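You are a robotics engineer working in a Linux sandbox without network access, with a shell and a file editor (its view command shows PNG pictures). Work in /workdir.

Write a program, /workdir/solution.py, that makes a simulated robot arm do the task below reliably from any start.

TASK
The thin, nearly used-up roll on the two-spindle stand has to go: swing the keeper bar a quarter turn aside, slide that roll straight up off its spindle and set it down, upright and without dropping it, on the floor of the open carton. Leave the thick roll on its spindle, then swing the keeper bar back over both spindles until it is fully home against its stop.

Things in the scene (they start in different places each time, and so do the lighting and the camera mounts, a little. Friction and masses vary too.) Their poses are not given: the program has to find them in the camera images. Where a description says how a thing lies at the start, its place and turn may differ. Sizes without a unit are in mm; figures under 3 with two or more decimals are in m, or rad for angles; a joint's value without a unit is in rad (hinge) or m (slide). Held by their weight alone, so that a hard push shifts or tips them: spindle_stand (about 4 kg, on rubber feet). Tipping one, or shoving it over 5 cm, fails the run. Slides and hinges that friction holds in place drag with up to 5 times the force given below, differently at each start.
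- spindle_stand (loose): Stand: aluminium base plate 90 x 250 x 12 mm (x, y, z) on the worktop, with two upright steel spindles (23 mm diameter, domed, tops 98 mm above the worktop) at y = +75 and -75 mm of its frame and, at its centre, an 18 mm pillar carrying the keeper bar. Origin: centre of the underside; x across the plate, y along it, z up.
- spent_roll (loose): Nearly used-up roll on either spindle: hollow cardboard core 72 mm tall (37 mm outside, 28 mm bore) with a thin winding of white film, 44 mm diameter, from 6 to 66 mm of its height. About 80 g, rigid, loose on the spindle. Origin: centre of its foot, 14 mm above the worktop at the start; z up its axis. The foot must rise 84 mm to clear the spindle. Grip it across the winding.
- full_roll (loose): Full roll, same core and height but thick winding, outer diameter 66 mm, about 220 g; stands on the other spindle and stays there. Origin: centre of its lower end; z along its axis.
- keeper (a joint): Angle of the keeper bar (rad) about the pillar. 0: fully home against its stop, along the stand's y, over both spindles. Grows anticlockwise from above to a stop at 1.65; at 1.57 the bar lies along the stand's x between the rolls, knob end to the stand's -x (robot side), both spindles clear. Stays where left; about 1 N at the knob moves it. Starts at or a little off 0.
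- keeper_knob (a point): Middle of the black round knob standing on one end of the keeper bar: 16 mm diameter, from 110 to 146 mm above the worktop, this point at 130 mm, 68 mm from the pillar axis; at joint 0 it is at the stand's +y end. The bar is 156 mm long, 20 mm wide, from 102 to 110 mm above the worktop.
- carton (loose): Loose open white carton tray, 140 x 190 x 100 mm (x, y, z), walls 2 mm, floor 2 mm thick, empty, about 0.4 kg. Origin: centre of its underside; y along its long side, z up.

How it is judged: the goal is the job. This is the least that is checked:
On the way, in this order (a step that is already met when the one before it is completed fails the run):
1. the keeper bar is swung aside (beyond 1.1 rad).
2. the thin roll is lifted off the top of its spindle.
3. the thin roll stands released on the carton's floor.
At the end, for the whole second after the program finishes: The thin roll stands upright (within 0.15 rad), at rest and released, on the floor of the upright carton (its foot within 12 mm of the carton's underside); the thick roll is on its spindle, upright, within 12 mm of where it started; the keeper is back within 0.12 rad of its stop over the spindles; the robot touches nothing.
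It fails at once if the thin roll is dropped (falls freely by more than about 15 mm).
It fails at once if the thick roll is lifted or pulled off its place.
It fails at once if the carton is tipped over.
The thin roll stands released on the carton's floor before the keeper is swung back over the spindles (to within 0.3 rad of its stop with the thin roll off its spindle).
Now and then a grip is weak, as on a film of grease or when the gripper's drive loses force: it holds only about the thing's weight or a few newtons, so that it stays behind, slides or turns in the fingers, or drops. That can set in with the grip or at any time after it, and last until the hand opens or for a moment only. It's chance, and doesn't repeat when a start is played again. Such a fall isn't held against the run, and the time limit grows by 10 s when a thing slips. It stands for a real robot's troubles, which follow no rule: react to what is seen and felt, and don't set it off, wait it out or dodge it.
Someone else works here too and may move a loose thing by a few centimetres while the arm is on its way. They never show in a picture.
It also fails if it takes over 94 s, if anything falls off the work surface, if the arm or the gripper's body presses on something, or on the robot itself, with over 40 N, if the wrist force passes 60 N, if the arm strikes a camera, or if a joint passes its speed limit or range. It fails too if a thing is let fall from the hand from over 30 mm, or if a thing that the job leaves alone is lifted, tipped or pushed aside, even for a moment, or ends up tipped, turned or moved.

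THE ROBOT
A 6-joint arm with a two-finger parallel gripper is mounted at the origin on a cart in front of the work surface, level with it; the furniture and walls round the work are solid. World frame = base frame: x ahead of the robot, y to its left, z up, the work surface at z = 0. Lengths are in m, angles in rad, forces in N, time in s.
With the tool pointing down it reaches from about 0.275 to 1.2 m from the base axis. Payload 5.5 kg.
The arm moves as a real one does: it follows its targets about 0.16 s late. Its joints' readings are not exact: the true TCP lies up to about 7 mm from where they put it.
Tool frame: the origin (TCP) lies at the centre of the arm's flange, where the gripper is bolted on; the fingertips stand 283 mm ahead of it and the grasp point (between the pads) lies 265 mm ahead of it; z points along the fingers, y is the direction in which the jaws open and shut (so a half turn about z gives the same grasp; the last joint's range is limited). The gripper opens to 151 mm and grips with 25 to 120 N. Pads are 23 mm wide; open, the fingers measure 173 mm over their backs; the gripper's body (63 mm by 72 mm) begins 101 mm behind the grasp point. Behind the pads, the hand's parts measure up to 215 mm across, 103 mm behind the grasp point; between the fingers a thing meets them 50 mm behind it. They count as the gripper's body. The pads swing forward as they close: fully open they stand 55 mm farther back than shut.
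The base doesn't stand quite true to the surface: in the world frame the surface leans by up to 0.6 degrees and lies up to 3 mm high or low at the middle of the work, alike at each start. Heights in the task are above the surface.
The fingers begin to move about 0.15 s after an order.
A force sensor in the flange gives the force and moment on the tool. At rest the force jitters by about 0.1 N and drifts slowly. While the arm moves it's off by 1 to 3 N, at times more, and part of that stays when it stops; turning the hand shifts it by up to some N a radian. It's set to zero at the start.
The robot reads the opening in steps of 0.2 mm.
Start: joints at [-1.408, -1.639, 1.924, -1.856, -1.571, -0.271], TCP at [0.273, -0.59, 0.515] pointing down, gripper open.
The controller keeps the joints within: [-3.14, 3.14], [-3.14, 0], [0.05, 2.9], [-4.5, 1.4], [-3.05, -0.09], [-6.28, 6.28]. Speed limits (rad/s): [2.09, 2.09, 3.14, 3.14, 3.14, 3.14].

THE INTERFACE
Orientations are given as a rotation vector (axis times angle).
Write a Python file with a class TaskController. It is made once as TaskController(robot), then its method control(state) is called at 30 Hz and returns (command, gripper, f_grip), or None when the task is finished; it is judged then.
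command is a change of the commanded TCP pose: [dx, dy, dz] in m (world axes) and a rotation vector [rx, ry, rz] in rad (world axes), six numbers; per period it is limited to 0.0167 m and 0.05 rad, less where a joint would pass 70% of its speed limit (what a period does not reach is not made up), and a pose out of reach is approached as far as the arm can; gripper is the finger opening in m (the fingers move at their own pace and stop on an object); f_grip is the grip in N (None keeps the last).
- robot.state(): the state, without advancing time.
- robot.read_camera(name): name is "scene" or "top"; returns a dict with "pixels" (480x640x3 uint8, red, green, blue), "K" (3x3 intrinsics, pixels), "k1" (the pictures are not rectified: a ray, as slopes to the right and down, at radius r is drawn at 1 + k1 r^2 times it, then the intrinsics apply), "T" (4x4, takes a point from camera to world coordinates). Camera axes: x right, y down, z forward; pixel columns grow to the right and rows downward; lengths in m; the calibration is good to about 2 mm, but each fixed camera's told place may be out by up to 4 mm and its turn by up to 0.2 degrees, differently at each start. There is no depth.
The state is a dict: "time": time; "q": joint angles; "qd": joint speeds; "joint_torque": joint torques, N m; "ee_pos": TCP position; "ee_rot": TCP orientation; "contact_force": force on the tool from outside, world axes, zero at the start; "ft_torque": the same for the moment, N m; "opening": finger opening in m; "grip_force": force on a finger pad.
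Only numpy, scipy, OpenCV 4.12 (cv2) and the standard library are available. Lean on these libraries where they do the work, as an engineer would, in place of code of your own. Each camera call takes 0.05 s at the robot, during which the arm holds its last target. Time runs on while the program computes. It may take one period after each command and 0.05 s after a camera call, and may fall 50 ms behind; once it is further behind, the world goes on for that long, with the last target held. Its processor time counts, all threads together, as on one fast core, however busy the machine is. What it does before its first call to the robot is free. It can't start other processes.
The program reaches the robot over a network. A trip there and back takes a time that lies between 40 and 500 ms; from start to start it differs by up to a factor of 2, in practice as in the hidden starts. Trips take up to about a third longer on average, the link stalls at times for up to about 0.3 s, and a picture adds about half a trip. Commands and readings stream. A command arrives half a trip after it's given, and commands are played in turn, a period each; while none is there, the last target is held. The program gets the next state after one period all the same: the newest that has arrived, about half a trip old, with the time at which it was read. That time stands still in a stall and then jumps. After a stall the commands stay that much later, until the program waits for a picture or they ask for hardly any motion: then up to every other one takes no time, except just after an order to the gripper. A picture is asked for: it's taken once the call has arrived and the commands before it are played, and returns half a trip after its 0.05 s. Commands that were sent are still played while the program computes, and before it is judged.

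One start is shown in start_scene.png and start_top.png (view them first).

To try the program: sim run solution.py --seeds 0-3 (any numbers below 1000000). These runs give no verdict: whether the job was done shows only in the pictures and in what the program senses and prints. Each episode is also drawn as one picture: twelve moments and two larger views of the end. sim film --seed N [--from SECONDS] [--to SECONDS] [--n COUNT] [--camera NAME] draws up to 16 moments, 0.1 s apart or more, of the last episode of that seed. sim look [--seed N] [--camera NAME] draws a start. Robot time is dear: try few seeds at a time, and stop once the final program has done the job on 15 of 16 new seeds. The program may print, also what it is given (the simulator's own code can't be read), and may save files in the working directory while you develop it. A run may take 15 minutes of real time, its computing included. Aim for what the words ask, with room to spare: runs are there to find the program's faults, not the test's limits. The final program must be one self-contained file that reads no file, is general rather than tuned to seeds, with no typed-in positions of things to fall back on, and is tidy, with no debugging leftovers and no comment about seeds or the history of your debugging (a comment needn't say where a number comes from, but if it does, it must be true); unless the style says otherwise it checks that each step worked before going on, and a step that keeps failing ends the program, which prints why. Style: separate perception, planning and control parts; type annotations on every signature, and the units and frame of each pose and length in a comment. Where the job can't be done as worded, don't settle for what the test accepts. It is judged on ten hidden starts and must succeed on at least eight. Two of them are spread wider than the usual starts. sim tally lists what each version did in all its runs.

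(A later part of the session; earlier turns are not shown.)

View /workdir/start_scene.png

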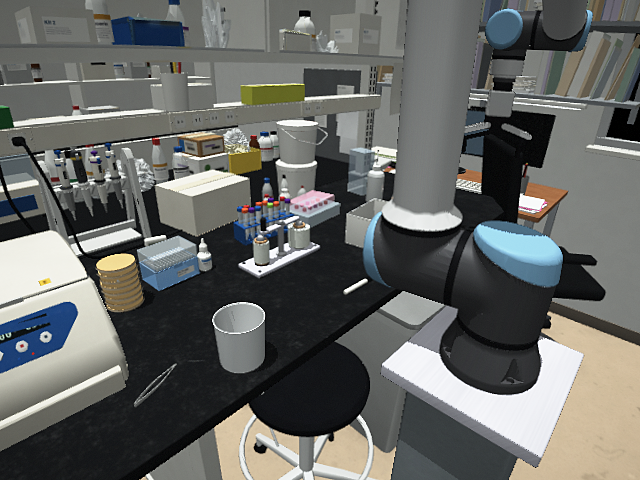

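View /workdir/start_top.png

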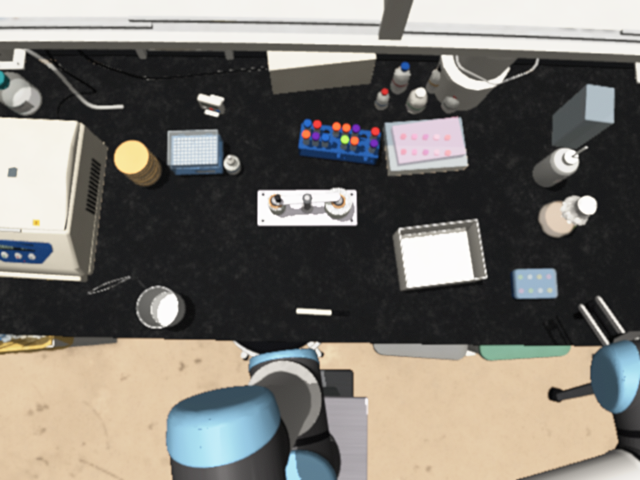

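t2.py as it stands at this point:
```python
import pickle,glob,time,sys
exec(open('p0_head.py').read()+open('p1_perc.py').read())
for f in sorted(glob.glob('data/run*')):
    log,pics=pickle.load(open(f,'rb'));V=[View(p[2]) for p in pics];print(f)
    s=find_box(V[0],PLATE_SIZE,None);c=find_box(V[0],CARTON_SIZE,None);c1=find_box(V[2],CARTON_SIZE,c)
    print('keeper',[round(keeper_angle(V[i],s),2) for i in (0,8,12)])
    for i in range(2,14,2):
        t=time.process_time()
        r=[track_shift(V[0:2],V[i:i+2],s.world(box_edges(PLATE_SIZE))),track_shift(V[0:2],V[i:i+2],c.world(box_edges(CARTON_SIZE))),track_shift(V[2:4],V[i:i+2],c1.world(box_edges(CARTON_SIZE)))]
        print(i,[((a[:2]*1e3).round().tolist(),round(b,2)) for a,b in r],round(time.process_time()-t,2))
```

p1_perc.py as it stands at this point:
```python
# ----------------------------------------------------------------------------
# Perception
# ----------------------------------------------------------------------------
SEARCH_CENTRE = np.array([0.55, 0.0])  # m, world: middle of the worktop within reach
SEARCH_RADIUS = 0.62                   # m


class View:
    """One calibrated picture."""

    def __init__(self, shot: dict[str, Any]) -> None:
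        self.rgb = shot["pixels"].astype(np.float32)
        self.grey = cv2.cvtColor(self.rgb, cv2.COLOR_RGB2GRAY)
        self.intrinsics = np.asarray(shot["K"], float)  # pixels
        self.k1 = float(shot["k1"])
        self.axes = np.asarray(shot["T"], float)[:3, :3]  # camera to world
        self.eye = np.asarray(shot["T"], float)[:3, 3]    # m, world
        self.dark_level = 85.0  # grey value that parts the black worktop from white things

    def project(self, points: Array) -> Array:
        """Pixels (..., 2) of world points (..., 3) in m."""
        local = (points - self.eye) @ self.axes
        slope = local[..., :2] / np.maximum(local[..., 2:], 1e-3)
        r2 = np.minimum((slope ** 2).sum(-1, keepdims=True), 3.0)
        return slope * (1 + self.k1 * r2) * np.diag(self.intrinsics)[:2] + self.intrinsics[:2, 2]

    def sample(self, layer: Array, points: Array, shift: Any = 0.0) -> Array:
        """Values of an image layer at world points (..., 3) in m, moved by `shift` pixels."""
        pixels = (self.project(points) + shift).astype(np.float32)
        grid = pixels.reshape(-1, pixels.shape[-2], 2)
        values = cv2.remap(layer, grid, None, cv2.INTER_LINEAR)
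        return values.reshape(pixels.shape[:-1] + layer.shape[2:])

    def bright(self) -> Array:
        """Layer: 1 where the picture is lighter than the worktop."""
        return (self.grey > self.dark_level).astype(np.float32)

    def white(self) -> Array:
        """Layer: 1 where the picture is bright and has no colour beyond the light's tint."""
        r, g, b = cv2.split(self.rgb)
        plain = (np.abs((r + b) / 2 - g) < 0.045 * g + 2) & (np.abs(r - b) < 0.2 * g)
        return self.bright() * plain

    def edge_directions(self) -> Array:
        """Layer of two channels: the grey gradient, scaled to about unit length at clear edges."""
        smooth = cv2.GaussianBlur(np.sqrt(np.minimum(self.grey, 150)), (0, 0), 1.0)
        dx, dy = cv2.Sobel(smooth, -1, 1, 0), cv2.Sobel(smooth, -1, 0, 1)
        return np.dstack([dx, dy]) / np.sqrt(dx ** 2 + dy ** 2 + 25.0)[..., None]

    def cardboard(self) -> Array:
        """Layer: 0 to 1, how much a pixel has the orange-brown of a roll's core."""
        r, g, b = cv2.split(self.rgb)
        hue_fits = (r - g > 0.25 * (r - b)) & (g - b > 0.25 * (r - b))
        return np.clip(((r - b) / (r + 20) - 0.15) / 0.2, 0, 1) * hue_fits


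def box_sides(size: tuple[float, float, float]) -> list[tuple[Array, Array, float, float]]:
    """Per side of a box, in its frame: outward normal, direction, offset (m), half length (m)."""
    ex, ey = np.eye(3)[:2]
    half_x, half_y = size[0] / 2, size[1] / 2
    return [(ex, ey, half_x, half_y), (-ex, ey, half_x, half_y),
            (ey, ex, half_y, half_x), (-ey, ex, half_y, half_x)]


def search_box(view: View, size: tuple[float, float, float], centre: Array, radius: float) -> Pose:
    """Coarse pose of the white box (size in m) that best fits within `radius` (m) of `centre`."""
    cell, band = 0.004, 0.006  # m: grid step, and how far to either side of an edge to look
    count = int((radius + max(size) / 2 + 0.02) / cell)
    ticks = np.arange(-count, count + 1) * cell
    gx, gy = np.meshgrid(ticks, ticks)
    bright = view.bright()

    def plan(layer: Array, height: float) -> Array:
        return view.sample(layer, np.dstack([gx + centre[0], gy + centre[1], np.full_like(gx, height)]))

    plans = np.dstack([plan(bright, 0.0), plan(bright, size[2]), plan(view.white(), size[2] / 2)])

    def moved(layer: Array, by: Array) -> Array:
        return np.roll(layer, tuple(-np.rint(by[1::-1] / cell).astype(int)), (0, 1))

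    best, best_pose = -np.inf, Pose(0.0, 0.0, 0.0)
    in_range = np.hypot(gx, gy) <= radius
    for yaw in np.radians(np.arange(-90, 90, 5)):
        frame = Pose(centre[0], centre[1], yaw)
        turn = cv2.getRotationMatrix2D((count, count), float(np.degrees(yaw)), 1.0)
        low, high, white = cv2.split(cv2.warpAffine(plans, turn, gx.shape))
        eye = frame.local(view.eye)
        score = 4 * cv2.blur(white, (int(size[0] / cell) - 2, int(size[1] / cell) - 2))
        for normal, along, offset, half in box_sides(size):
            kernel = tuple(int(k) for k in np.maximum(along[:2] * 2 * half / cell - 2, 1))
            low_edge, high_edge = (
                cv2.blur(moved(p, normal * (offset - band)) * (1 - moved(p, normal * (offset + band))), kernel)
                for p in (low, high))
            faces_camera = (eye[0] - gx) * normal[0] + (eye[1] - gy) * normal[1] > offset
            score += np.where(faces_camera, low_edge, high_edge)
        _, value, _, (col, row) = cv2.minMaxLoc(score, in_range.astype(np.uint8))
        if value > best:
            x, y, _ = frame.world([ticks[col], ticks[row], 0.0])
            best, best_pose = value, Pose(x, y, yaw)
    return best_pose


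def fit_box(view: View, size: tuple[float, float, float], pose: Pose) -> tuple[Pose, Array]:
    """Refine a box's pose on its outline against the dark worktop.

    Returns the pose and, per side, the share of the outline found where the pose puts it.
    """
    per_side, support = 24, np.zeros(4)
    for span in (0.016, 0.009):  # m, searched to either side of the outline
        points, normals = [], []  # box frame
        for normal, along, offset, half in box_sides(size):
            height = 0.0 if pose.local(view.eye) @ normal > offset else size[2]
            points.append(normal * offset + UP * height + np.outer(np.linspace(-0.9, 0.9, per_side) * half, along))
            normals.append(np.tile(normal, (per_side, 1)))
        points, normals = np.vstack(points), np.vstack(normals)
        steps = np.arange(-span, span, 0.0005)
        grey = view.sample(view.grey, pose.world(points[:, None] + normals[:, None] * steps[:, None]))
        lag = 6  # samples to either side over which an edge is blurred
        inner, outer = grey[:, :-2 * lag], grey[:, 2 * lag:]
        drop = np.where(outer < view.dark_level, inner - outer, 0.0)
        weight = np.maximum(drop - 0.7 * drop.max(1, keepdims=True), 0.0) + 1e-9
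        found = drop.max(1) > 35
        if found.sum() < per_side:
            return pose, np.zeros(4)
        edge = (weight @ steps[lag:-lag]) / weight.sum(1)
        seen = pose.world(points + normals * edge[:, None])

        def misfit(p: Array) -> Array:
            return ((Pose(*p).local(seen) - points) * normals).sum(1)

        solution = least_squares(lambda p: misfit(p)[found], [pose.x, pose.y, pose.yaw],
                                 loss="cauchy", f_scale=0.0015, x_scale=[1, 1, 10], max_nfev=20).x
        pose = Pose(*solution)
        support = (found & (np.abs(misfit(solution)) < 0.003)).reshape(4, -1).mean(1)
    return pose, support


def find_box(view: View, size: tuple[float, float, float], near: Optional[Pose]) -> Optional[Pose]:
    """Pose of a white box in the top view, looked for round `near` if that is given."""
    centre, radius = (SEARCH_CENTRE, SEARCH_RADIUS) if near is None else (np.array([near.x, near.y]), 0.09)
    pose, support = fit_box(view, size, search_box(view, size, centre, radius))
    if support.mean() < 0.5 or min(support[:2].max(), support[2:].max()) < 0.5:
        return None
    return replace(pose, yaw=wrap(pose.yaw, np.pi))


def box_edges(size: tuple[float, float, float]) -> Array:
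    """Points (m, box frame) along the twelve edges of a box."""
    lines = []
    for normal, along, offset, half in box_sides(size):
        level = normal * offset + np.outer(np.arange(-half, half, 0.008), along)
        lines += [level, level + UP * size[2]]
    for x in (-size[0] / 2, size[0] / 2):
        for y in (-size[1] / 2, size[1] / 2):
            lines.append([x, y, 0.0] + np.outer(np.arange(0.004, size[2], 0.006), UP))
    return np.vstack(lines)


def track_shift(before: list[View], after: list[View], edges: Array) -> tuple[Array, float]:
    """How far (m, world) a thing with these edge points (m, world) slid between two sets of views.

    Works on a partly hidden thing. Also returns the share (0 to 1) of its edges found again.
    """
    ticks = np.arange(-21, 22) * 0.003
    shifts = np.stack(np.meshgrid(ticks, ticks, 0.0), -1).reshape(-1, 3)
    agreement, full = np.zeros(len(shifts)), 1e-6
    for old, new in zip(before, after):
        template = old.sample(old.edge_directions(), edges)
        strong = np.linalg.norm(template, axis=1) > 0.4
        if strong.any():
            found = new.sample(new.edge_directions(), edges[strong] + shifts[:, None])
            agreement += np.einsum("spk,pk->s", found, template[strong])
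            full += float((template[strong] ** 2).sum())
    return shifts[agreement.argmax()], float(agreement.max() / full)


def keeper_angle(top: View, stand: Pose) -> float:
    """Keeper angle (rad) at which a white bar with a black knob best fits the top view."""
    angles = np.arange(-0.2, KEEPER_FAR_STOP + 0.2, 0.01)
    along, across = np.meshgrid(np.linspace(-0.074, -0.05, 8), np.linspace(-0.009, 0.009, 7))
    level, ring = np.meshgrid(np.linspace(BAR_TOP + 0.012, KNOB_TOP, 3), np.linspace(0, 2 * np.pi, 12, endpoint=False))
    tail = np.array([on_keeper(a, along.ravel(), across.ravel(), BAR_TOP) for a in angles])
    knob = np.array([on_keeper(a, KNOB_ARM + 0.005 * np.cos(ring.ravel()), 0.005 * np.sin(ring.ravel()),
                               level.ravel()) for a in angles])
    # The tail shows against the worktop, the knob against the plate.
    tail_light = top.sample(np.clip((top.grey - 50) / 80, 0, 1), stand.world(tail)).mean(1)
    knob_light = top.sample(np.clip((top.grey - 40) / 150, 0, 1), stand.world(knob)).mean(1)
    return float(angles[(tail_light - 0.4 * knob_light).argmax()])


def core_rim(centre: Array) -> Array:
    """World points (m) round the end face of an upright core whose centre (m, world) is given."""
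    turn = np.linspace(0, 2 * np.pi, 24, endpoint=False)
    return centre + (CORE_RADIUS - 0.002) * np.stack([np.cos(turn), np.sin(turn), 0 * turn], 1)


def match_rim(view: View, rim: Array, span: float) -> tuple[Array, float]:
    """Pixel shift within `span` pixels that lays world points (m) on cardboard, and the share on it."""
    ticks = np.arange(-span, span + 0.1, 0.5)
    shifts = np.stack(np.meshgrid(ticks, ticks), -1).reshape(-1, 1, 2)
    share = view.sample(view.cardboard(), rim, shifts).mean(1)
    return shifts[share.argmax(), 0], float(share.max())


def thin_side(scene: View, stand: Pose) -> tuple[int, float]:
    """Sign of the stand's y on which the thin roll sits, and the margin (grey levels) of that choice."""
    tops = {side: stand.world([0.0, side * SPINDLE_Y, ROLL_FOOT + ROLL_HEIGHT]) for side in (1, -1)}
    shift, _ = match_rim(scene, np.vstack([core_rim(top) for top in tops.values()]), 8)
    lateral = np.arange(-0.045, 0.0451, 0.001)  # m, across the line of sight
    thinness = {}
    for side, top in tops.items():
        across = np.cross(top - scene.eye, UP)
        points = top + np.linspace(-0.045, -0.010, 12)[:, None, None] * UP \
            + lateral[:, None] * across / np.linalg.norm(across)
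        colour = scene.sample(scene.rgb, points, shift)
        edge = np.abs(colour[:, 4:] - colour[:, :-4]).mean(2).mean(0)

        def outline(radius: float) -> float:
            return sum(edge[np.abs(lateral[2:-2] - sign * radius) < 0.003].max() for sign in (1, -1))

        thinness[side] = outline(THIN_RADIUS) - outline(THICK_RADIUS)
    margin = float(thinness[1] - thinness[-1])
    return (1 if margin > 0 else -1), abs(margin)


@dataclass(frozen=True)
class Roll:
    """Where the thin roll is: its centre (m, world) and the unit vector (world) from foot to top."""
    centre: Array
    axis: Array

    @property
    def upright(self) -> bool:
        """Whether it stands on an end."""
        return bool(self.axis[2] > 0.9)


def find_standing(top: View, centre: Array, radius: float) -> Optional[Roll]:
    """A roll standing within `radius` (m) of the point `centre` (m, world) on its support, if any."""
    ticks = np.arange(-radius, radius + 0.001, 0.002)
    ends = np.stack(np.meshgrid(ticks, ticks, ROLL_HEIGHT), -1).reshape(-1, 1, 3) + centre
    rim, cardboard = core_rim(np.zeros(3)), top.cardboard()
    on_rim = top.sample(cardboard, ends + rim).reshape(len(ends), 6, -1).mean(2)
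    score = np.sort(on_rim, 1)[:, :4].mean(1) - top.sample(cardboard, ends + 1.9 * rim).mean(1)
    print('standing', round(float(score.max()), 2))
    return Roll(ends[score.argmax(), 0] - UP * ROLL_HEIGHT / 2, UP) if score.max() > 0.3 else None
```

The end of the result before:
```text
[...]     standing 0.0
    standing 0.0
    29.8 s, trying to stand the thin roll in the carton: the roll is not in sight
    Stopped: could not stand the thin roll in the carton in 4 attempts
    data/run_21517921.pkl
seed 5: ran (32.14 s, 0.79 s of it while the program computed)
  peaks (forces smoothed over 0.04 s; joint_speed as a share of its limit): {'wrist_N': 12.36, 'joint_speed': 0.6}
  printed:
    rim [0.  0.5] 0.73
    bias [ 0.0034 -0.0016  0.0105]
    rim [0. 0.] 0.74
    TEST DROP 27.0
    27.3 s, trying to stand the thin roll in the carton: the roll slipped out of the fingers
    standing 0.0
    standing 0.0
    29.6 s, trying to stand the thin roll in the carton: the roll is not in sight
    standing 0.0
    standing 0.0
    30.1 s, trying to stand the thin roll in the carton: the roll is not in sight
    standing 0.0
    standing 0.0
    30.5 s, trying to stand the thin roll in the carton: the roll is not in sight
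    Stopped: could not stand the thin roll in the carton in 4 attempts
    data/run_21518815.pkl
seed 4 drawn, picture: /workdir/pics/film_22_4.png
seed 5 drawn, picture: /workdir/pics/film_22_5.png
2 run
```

```bash
cd /workdir; (cat dbg.py; echo "DIST=0.02"; cat drop.py) > dbgdrop.py; sim run dbgdrop.py --seeds 6-7 | grep -E "TEST|data|standing" ; python3 - <<'E'
import pickle,glob,cv2,numpy as np
rows=[]
for f in sorted(glob.glob('/workdir/data/run_*'))[-4:]:
    log,pics=pickle.load(open(f,'rb'));print(f)
    tops=[p for p in pics if p[1]=='top']
    z=lambda p:cv2.resize(p[2]['pixels'][140:340,200:560,::-1],None,fx=2.6,fy=2.6,interpolation=cv2.INTER_CUBIC)
    rows.append(np.hstack([z(tops[-3]),z(tops[-1])]))
cv2.imwrite('/workdir/m.png',np.vstack(rows))
E
```

View /workdir/m.png

```text
    TEST DROP 28.0
    standing 0.51
    data/run_21589255.pkl
    TEST DROP 27.8
    standing 0.01
    standing 0.0
    standing 0.01
    standing 0.0
    standing 0.0
    standing 0.0
    data/run_21583879.pkl
/workdir/data/run_21517921.pkl
/workdir/data/run_21518815.pkl
/workdir/data/run_21583879.pkl
/workdir/data/run_21589255.pkl
```

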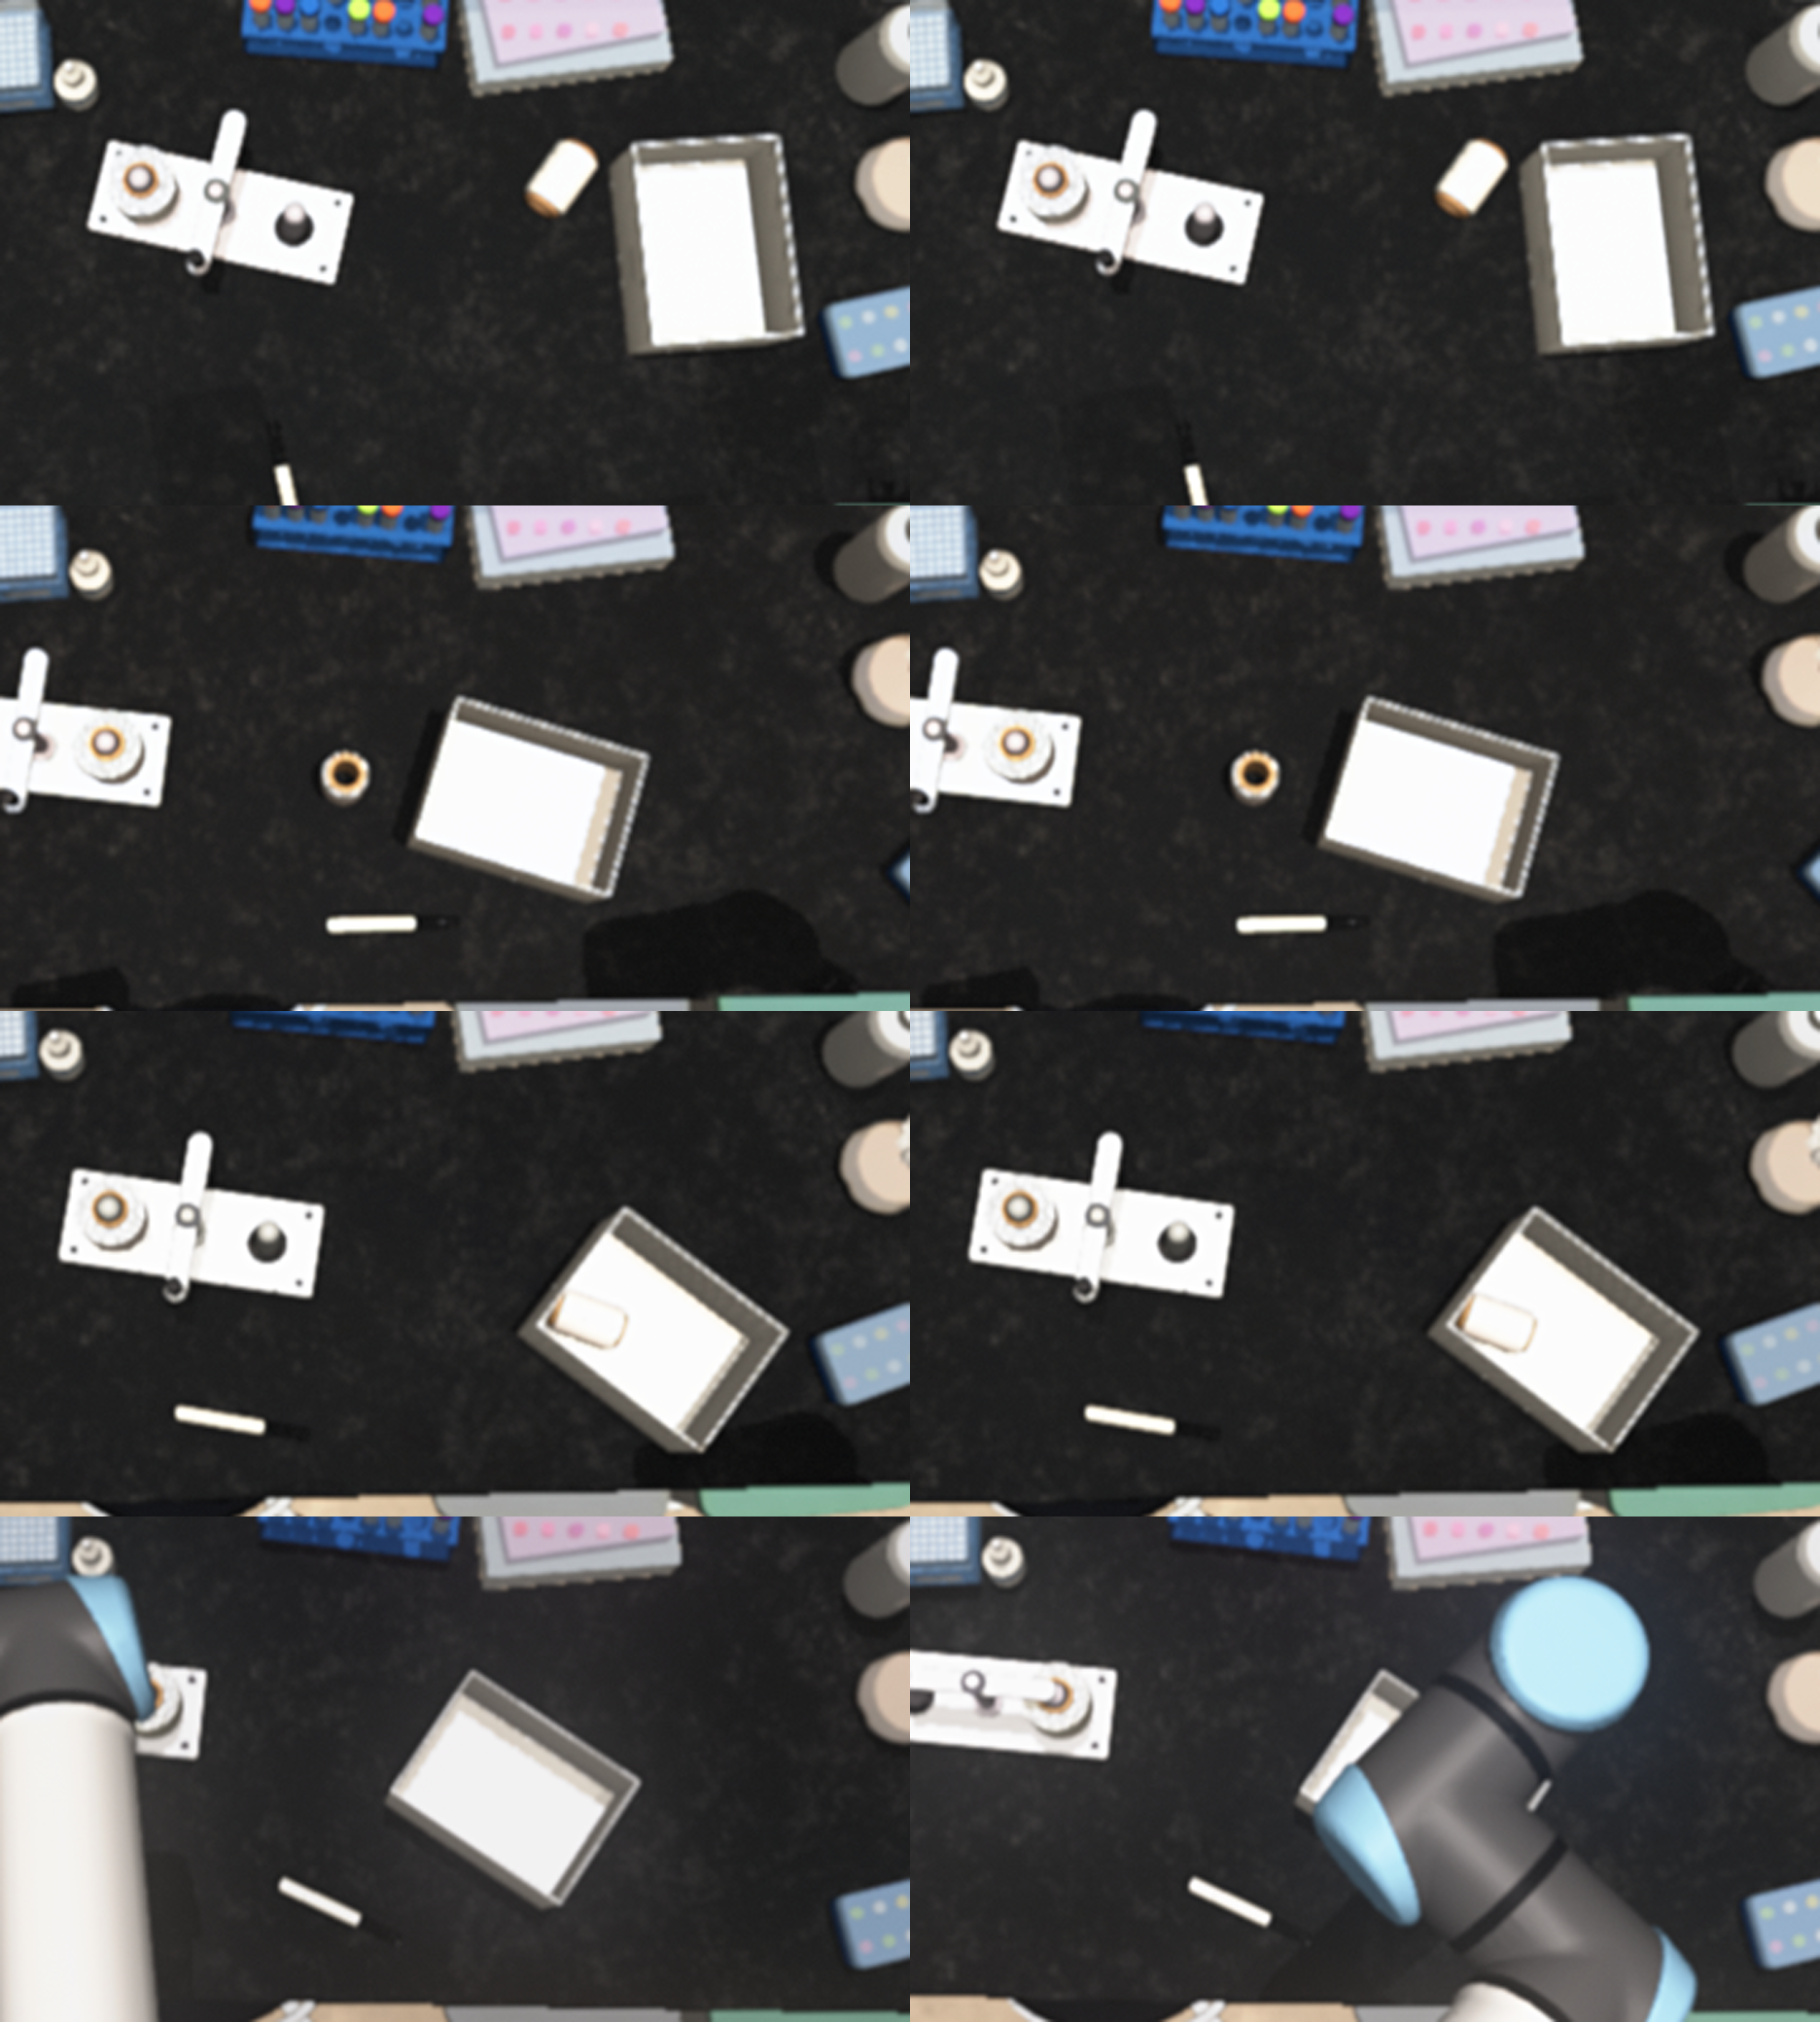

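```bash
cd /workdir; python3 - <<'E'
s=open('p1_perc.py').read()
s=s[:s.index("def find_standing")]+'''def find_standing(top: View, grid: Array, allowed: Any = True) -> Optional[Roll]:
    """The roll, if its core's ring shows over an allowed cell of a `FINE` grid (m, world) on its support."""
    cardboard = top.sample(top.cardboard(), grid + UP * ROLL_HEIGHT)
    offsets = level_grid(np.zeros(3), 0.036, FINE)
    radius, bearing = np.linalg.norm(offsets, axis=2), np.arctan2(offsets[..., 1], offsets[..., 0])

    def mean_over(patch: Array) -> Array:
        return cv2.filter2D(cardboard, -1, (patch / patch.sum()).astype(np.float32))

    rim = np.abs(radius - (CORE_RADIUS - 0.002)) < 0.0015
    sectors = [mean_over(rim & (np.cos(bearing - k * np.pi / 3) > 0.86)) for k in range(6)]
    score = (np.sort(sectors, 0)[:4].mean(0) - mean_over(np.abs(radius - 0.032) < 0.002)) * allowed
    print('standing', round(float(score.max()), 2))
    if score.max() < 0.25:
        return None
    return Roll(grid.reshape(-1, 3)[score.argmax()] + UP * ROLL_HEIGHT / 2, UP)


def find_lying(top: View, grid: Array, allowed: Array) -> Optional[Roll]:
    """The roll on its side over an allowed cell of a `FINE` grid (m, world): white between two core ends.

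    Both ends look alike, so the sign of the axis is arbitrary.
    """
    r, _, b = cv2.split(top.rgb)
    warm_lines = cv2.morphologyEx((r - b) / (r + 60), cv2.MORPH_TOPHAT, np.ones((7, 7), np.uint8))
    points = grid + UP * (THIN_RADIUS + 0.008)
    ends, white = top.sample(np.minimum(warm_lines, 0.25), points), top.sample(top.white(), points)
    offsets = level_grid(np.zeros(3), 0.044, FINE)

    def mean_over(layer: Array, patch: Array) -> Array:
        return cv2.filter2D(layer, -1, (patch / patch.sum()).astype(np.float32))

    best, roll = 0.0, None
    for yaw in np.radians(np.arange(0, 180, 6)):
        along, across = offsets @ heading(yaw), np.abs(offsets @ heading(yaw + np.pi / 2))
        one, other = (mean_over(ends, (np.abs(along - at) < 0.003) & (across < 0.015)) for at in (-0.034, 0.034))
        body = (np.abs(along) < 0.026) & (across < 0.018)
        score = (np.sqrt(np.abs(one * other)) - mean_over(ends, body)) * mean_over(white, body) ** 2 * allowed
        if score.max() > best:
            best, roll = score.max(), Roll(grid.reshape(-1, 3)[score.argmax()] + UP * THIN_RADIUS, heading(yaw))
    print('lying', round(float(best), 3))
    return roll if best > 0.04 else None


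def find_clutter(top: View, stand: Pose, carton: Pose) -> Array:
    """Which cells of `WORKTOP` show anything but bare worktop, the stand or the carton."""
    occupied = top.sample(top.rgb, WORKTOP).max(2) > top.dark_level
    return occupied & ~stand.contains(WORKTOP, PLATE_SIZE, 0.015) & ~carton.contains(WORKTOP, CARTON_SIZE, 0.04)


'''
s=s.replace('''SEARCH_CENTRE = np.array([0.55, 0.0])  # m, world: middle of the worktop within reach
SEARCH_RADIUS = 0.62                   # m

''','''SEARCH_CENTRE = np.array([0.55, 0.0, 0.0])  # m, world: middle of the area that is searched
SEARCH_RADIUS = 0.62                        # m
COARSE, FINE = 0.004, 0.002                 # m, grid steps


def level_grid(centre: Array, reach: float, cell: float) -> Array:
    """Level square grid of points (m; rows along y, columns along x) within `reach` (m) of `centre`."""
    ticks = np.arange(-round(reach / cell), round(reach / cell) + 1) * cell
    return np.stack(np.meshgrid(ticks, ticks, 0.0), -1)[:, :, 0] + centre


WORKTOP = level_grid(SEARCH_CENTRE, SEARCH_RADIUS, COARSE)  # m, world


def on_worktop(layer: Array, points: Array) -> Array:
    """Values of a map over `WORKTOP` under world points (..., 3) in m."""
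    cells = np.clip(np.rint((points - WORKTOP[0, 0])[..., :2] / COARSE).astype(int), 0, len(WORKTOP) - 1)
    return layer[cells[..., 1], cells[..., 0]]

''')
a=s.index("    cell, band = 0.004"); b=s.index("def fit_box")
s=s[:a]+'''    band = 0.006  # m, how far to either side of an edge to look
    offsets = level_grid(np.zeros(3), radius + max(size) / 2 + 0.02, COARSE)
    middle, bright = len(offsets) // 2, view.bright()
    plans = np.dstack([view.sample(layer, centre + offsets + UP * height)
                       for layer, height in ((bright, 0.0), (bright, size[2]), (view.white(), size[2] / 2))])
    in_range = (np.linalg.norm(offsets, axis=2) <= radius).astype(np.uint8)

    def moved(layer: Array, by: Array) -> Array:
        return np.roll(layer, tuple(-np.rint(by[1::-1] / COARSE).astype(int)), (0, 1))

    best, best_pose = -np.inf, Pose(0.0, 0.0, 0.0)
    for yaw in np.radians(np.arange(-90, 90, 5)):
        frame = Pose(centre[0], centre[1], yaw)
        turn = cv2.getRotationMatrix2D((middle, middle), float(np.degrees(yaw)), 1.0)
        low, high, white = cv2.split(cv2.warpAffine(plans, turn, in_range.shape))
        score = 4 * cv2.blur(white, (int(size[0] / COARSE) - 2, int(size[1] / COARSE) - 2))
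        for normal, along, offset, half in box_sides(size):
            kernel = tuple(int(k) for k in np.maximum(along[:2] * 2 * half / COARSE - 2, 1))
            low_edge, high_edge = (
                cv2.blur(moved(p, normal * (offset - band)) * (1 - moved(p, normal * (offset + band))), kernel)
                for p in (low, high))
            # A side that faces the camera is outlined by its lower edge, any other by its upper edge.
            score += np.where(offsets @ normal < frame.local(view.eye) @ normal - offset, low_edge, high_edge)
        _, value, _, (col, row) = cv2.minMaxLoc(score, in_range)
        if value > best:
            x, y, _ = frame.world(offsets[row, col])
            best, best_pose = value, Pose(x, y, yaw)
    return best_pose


'''+s[b:]
s=s.replace("(np.array([near.x, near.y]), 0.09)","(near.world([0, 0, 0]), 0.09)")
s=s.replace('''    ticks = np.arange(-21, 22) * 0.003
    shifts = np.stack(np.meshgrid(ticks, ticks, 0.0), -1).reshape(-1, 3)
''','''    shifts = level_grid(np.zeros(3), 0.063, 0.003).reshape(-1, 3)
''')
open('p1_perc.py','w').write(s)
E
cat > t3.py <<'E'
import pickle,glob,time,sys
exec(open('p0_head.py').read()+open('p1_perc.py').read())
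ims=[]
fs=sorted(glob.glob('data/run*'))
for f in fs:
    log,pics=pickle.load(open(f,'rb'));T=[View(p[2]) for p in pics if p[1]=='top'];print(f)
    s=find_box(T[0],PLATE_SIZE,None);c=find_box(T[0],CARTON_SIZE,None);cl=find_clutter(T[0],s,c)
    side,_=thin_side(View(pics[1][2]),s)
    k=-1 if f in fs[10:13] else (-2 if f not in fs[13:14] else 4)
    for top in (T[0],T[k]):
        t=time.process_time()
        g=level_grid(np.array([.5,-.1,0]),.4,FINE)
        al=~on_worktop(cl,g)&(np.linalg.norm(g-s.world([0,-side*SPINDLE_Y,0]),axis=2)>.05)
        a=find_standing(top,g,al);b=find_lying(top,g,al);print('  ',a and a.centre.round(3),b and (b.centre.round(3),b.axis.round(2)),round(time.process_time()-t,2))
    if f in fs[10:13]:
        im=cv2.resize(top.rgb[:,:,::-1].astype(np.uint8),None,fx=3,fy=3)
        if b: 
            P=b.centre+np.outer([-1,1],b.axis)*.036;cv2.polylines(im,[np.rint(top.project(P)*3+1).astype(np.int32)],False,(0,0,255),1)
        ims.append(im[420:1000,1000:1580])
ims.append(cv2.cvtColor(cv2.resize(cl.T[::-1,::-1].astype(np.uint8)*255,(580,580)),cv2.COLOR_GRAY2BGR))
cv2.imwrite('m.png',np.hstack(ims))
E
python3 -c "
import runpy;runpy.run_path('t3.py',run_name='__main__')" | paste -s | sed 's/data/\ndata/g'
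```

View /workdir/m.png

```text

data/run_20785848.pkl	standing 0.34	lying 0.037	   [0.472 0.024 0.036] None 0.77	standing 0.52	lying 0.078	   [ 0.502 -0.262  0.036] (array([ 0.546, -0.244,  0.022]), array([0.81, 0.59, 0.  ])) 0.76	
data/run_20788071.pkl	standing 0.45	lying 0.045	   [ 0.57  -0.014  0.036] (array([0.552, 0.026, 0.022]), array([-0.59,  0.81,  0.  ])) 0.76	standing 0.78	lying 0.053	   [ 0.532 -0.226  0.036] (array([ 0.504, -0.264,  0.022]), array([0.74, 0.67, 0.  ])) 0.74	
data/run_20788947.pkl	standing 0.34	lying 0.045	   [ 0.568 -0.024  0.036] (array([0.548, 0.012, 0.022]), array([-0.67,  0.74,  0.  ])) 0.73	standing 0.49	lying 0.048	   [ 0.528 -0.412  0.036] (array([ 0.47 , -0.41 ,  0.022]), array([0.99, 0.1 , 0.  ])) 0.73	
data/run_20791775.pkl	standing 0.22	lying 0.051	   None (array([ 0.418, -0.282,  0.022]), array([-0.67,  0.74,  0.  ])) 0.75	standing 0.67	lying 0.128	   [ 0.474 -0.24   0.036] (array([ 0.448, -0.28 ,  0.022]), array([0.67, 0.74, 0.  ])) 0.75	
data/run_21313978.pkl	standing 0.44	lying 0.05	   [0.512 0.048 0.036] (array([0.512, 0.02 , 0.022]), array([0.74, 0.67, 0.  ])) 0.74	standing 0.57	lying 0.071	   [ 0.508 -0.376  0.036] (array([ 0.494, -0.426,  0.022]), array([0.5 , 0.87, 0.  ])) 0.72	
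data/run_21315860.pkl	standing 0.2	lying 0.028	   None None 0.73	standing 0.6	lying 0.075	   [ 0.494 -0.232  0.036] (array([ 0.466, -0.206,  0.022]), array([-0.74,  0.67,  0.  ])) 0.74	
data/run_21318307.pkl	standing 0.37	lying 0.035	   [ 0.534 -0.01   0.036] None 0.73	standing 0.56	lying 0.071	   [ 0.436 -0.376  0.036] (array([ 0.398, -0.368,  0.022]), array([-0.91,  0.41,  0.  ])) 0.74	
data/run_21336225.pkl	standing 0.22	lying 0.052	   None (array([ 0.52 , -0.192,  0.022]), array([-0.21,  0.98,  0.  ])) 0.76	standing 0.74	lying 0.101	   [ 0.446 -0.224  0.036] (array([ 0.456, -0.18 ,  0.022]), array([0., 1., 0.])) 0.74	
data/run_21378260.pkl	standing 0.45	lying 0.031	   [ 0.526 -0.092  0.036] None 0.79	standing 0.74	lying 0.088	   [ 0.49  -0.302  0.036] (array([ 0.534, -0.284,  0.022]), array([0.81, 0.59, 0.  ])) 0.76	
data/run_21388670.pkl	standing 0.47	lying 0.033	   [0.472 0.23  0.036] None 0.74	standing 0.86	lying 0.074	   [ 0.566 -0.358  0.036] (array([ 0.528, -0.358,  0.022]), array([-0.98,  0.21,  0.  ])) 0.72	
data/run_21517921.pkl	standing 0.34	lying 0.045	   [ 0.568 -0.024  0.036] (array([0.548, 0.012, 0.022]), array([-0.67,  0.74,  0.  ])) 0.75	standing 0.18	lying 0.205	   None (array([ 0.608, -0.292,  0.022]), array([-0.81,  0.59,  0.  ])) 0.76	
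data/run_21518815.pkl	standing 0.22	lying 0.051	   None (array([ 0.418, -0.282,  0.022]), array([-0.67,  0.74,  0.  ])) 0.75	standing 0.7	lying 0.052	   [ 0.502 -0.064  0.036] (array([0.556, 0.218, 0.022]), array([0.21, 0.98, 0.  ])) 0.75	
data/run_21583879.pkl	standing 0.37	lying 0.035	   [ 0.534 -0.01   0.036] None 0.75	standing 0.15	lying 0.124	   None (array([ 0.448, -0.322,  0.022]), array([0.41, 0.91, 0.  ])) 0.75	
data/run_21589255.pkl	standing 0.2	lying 0.028	   None None 0.74	standing 0.23	lying 0.021	   None None 0.74
```

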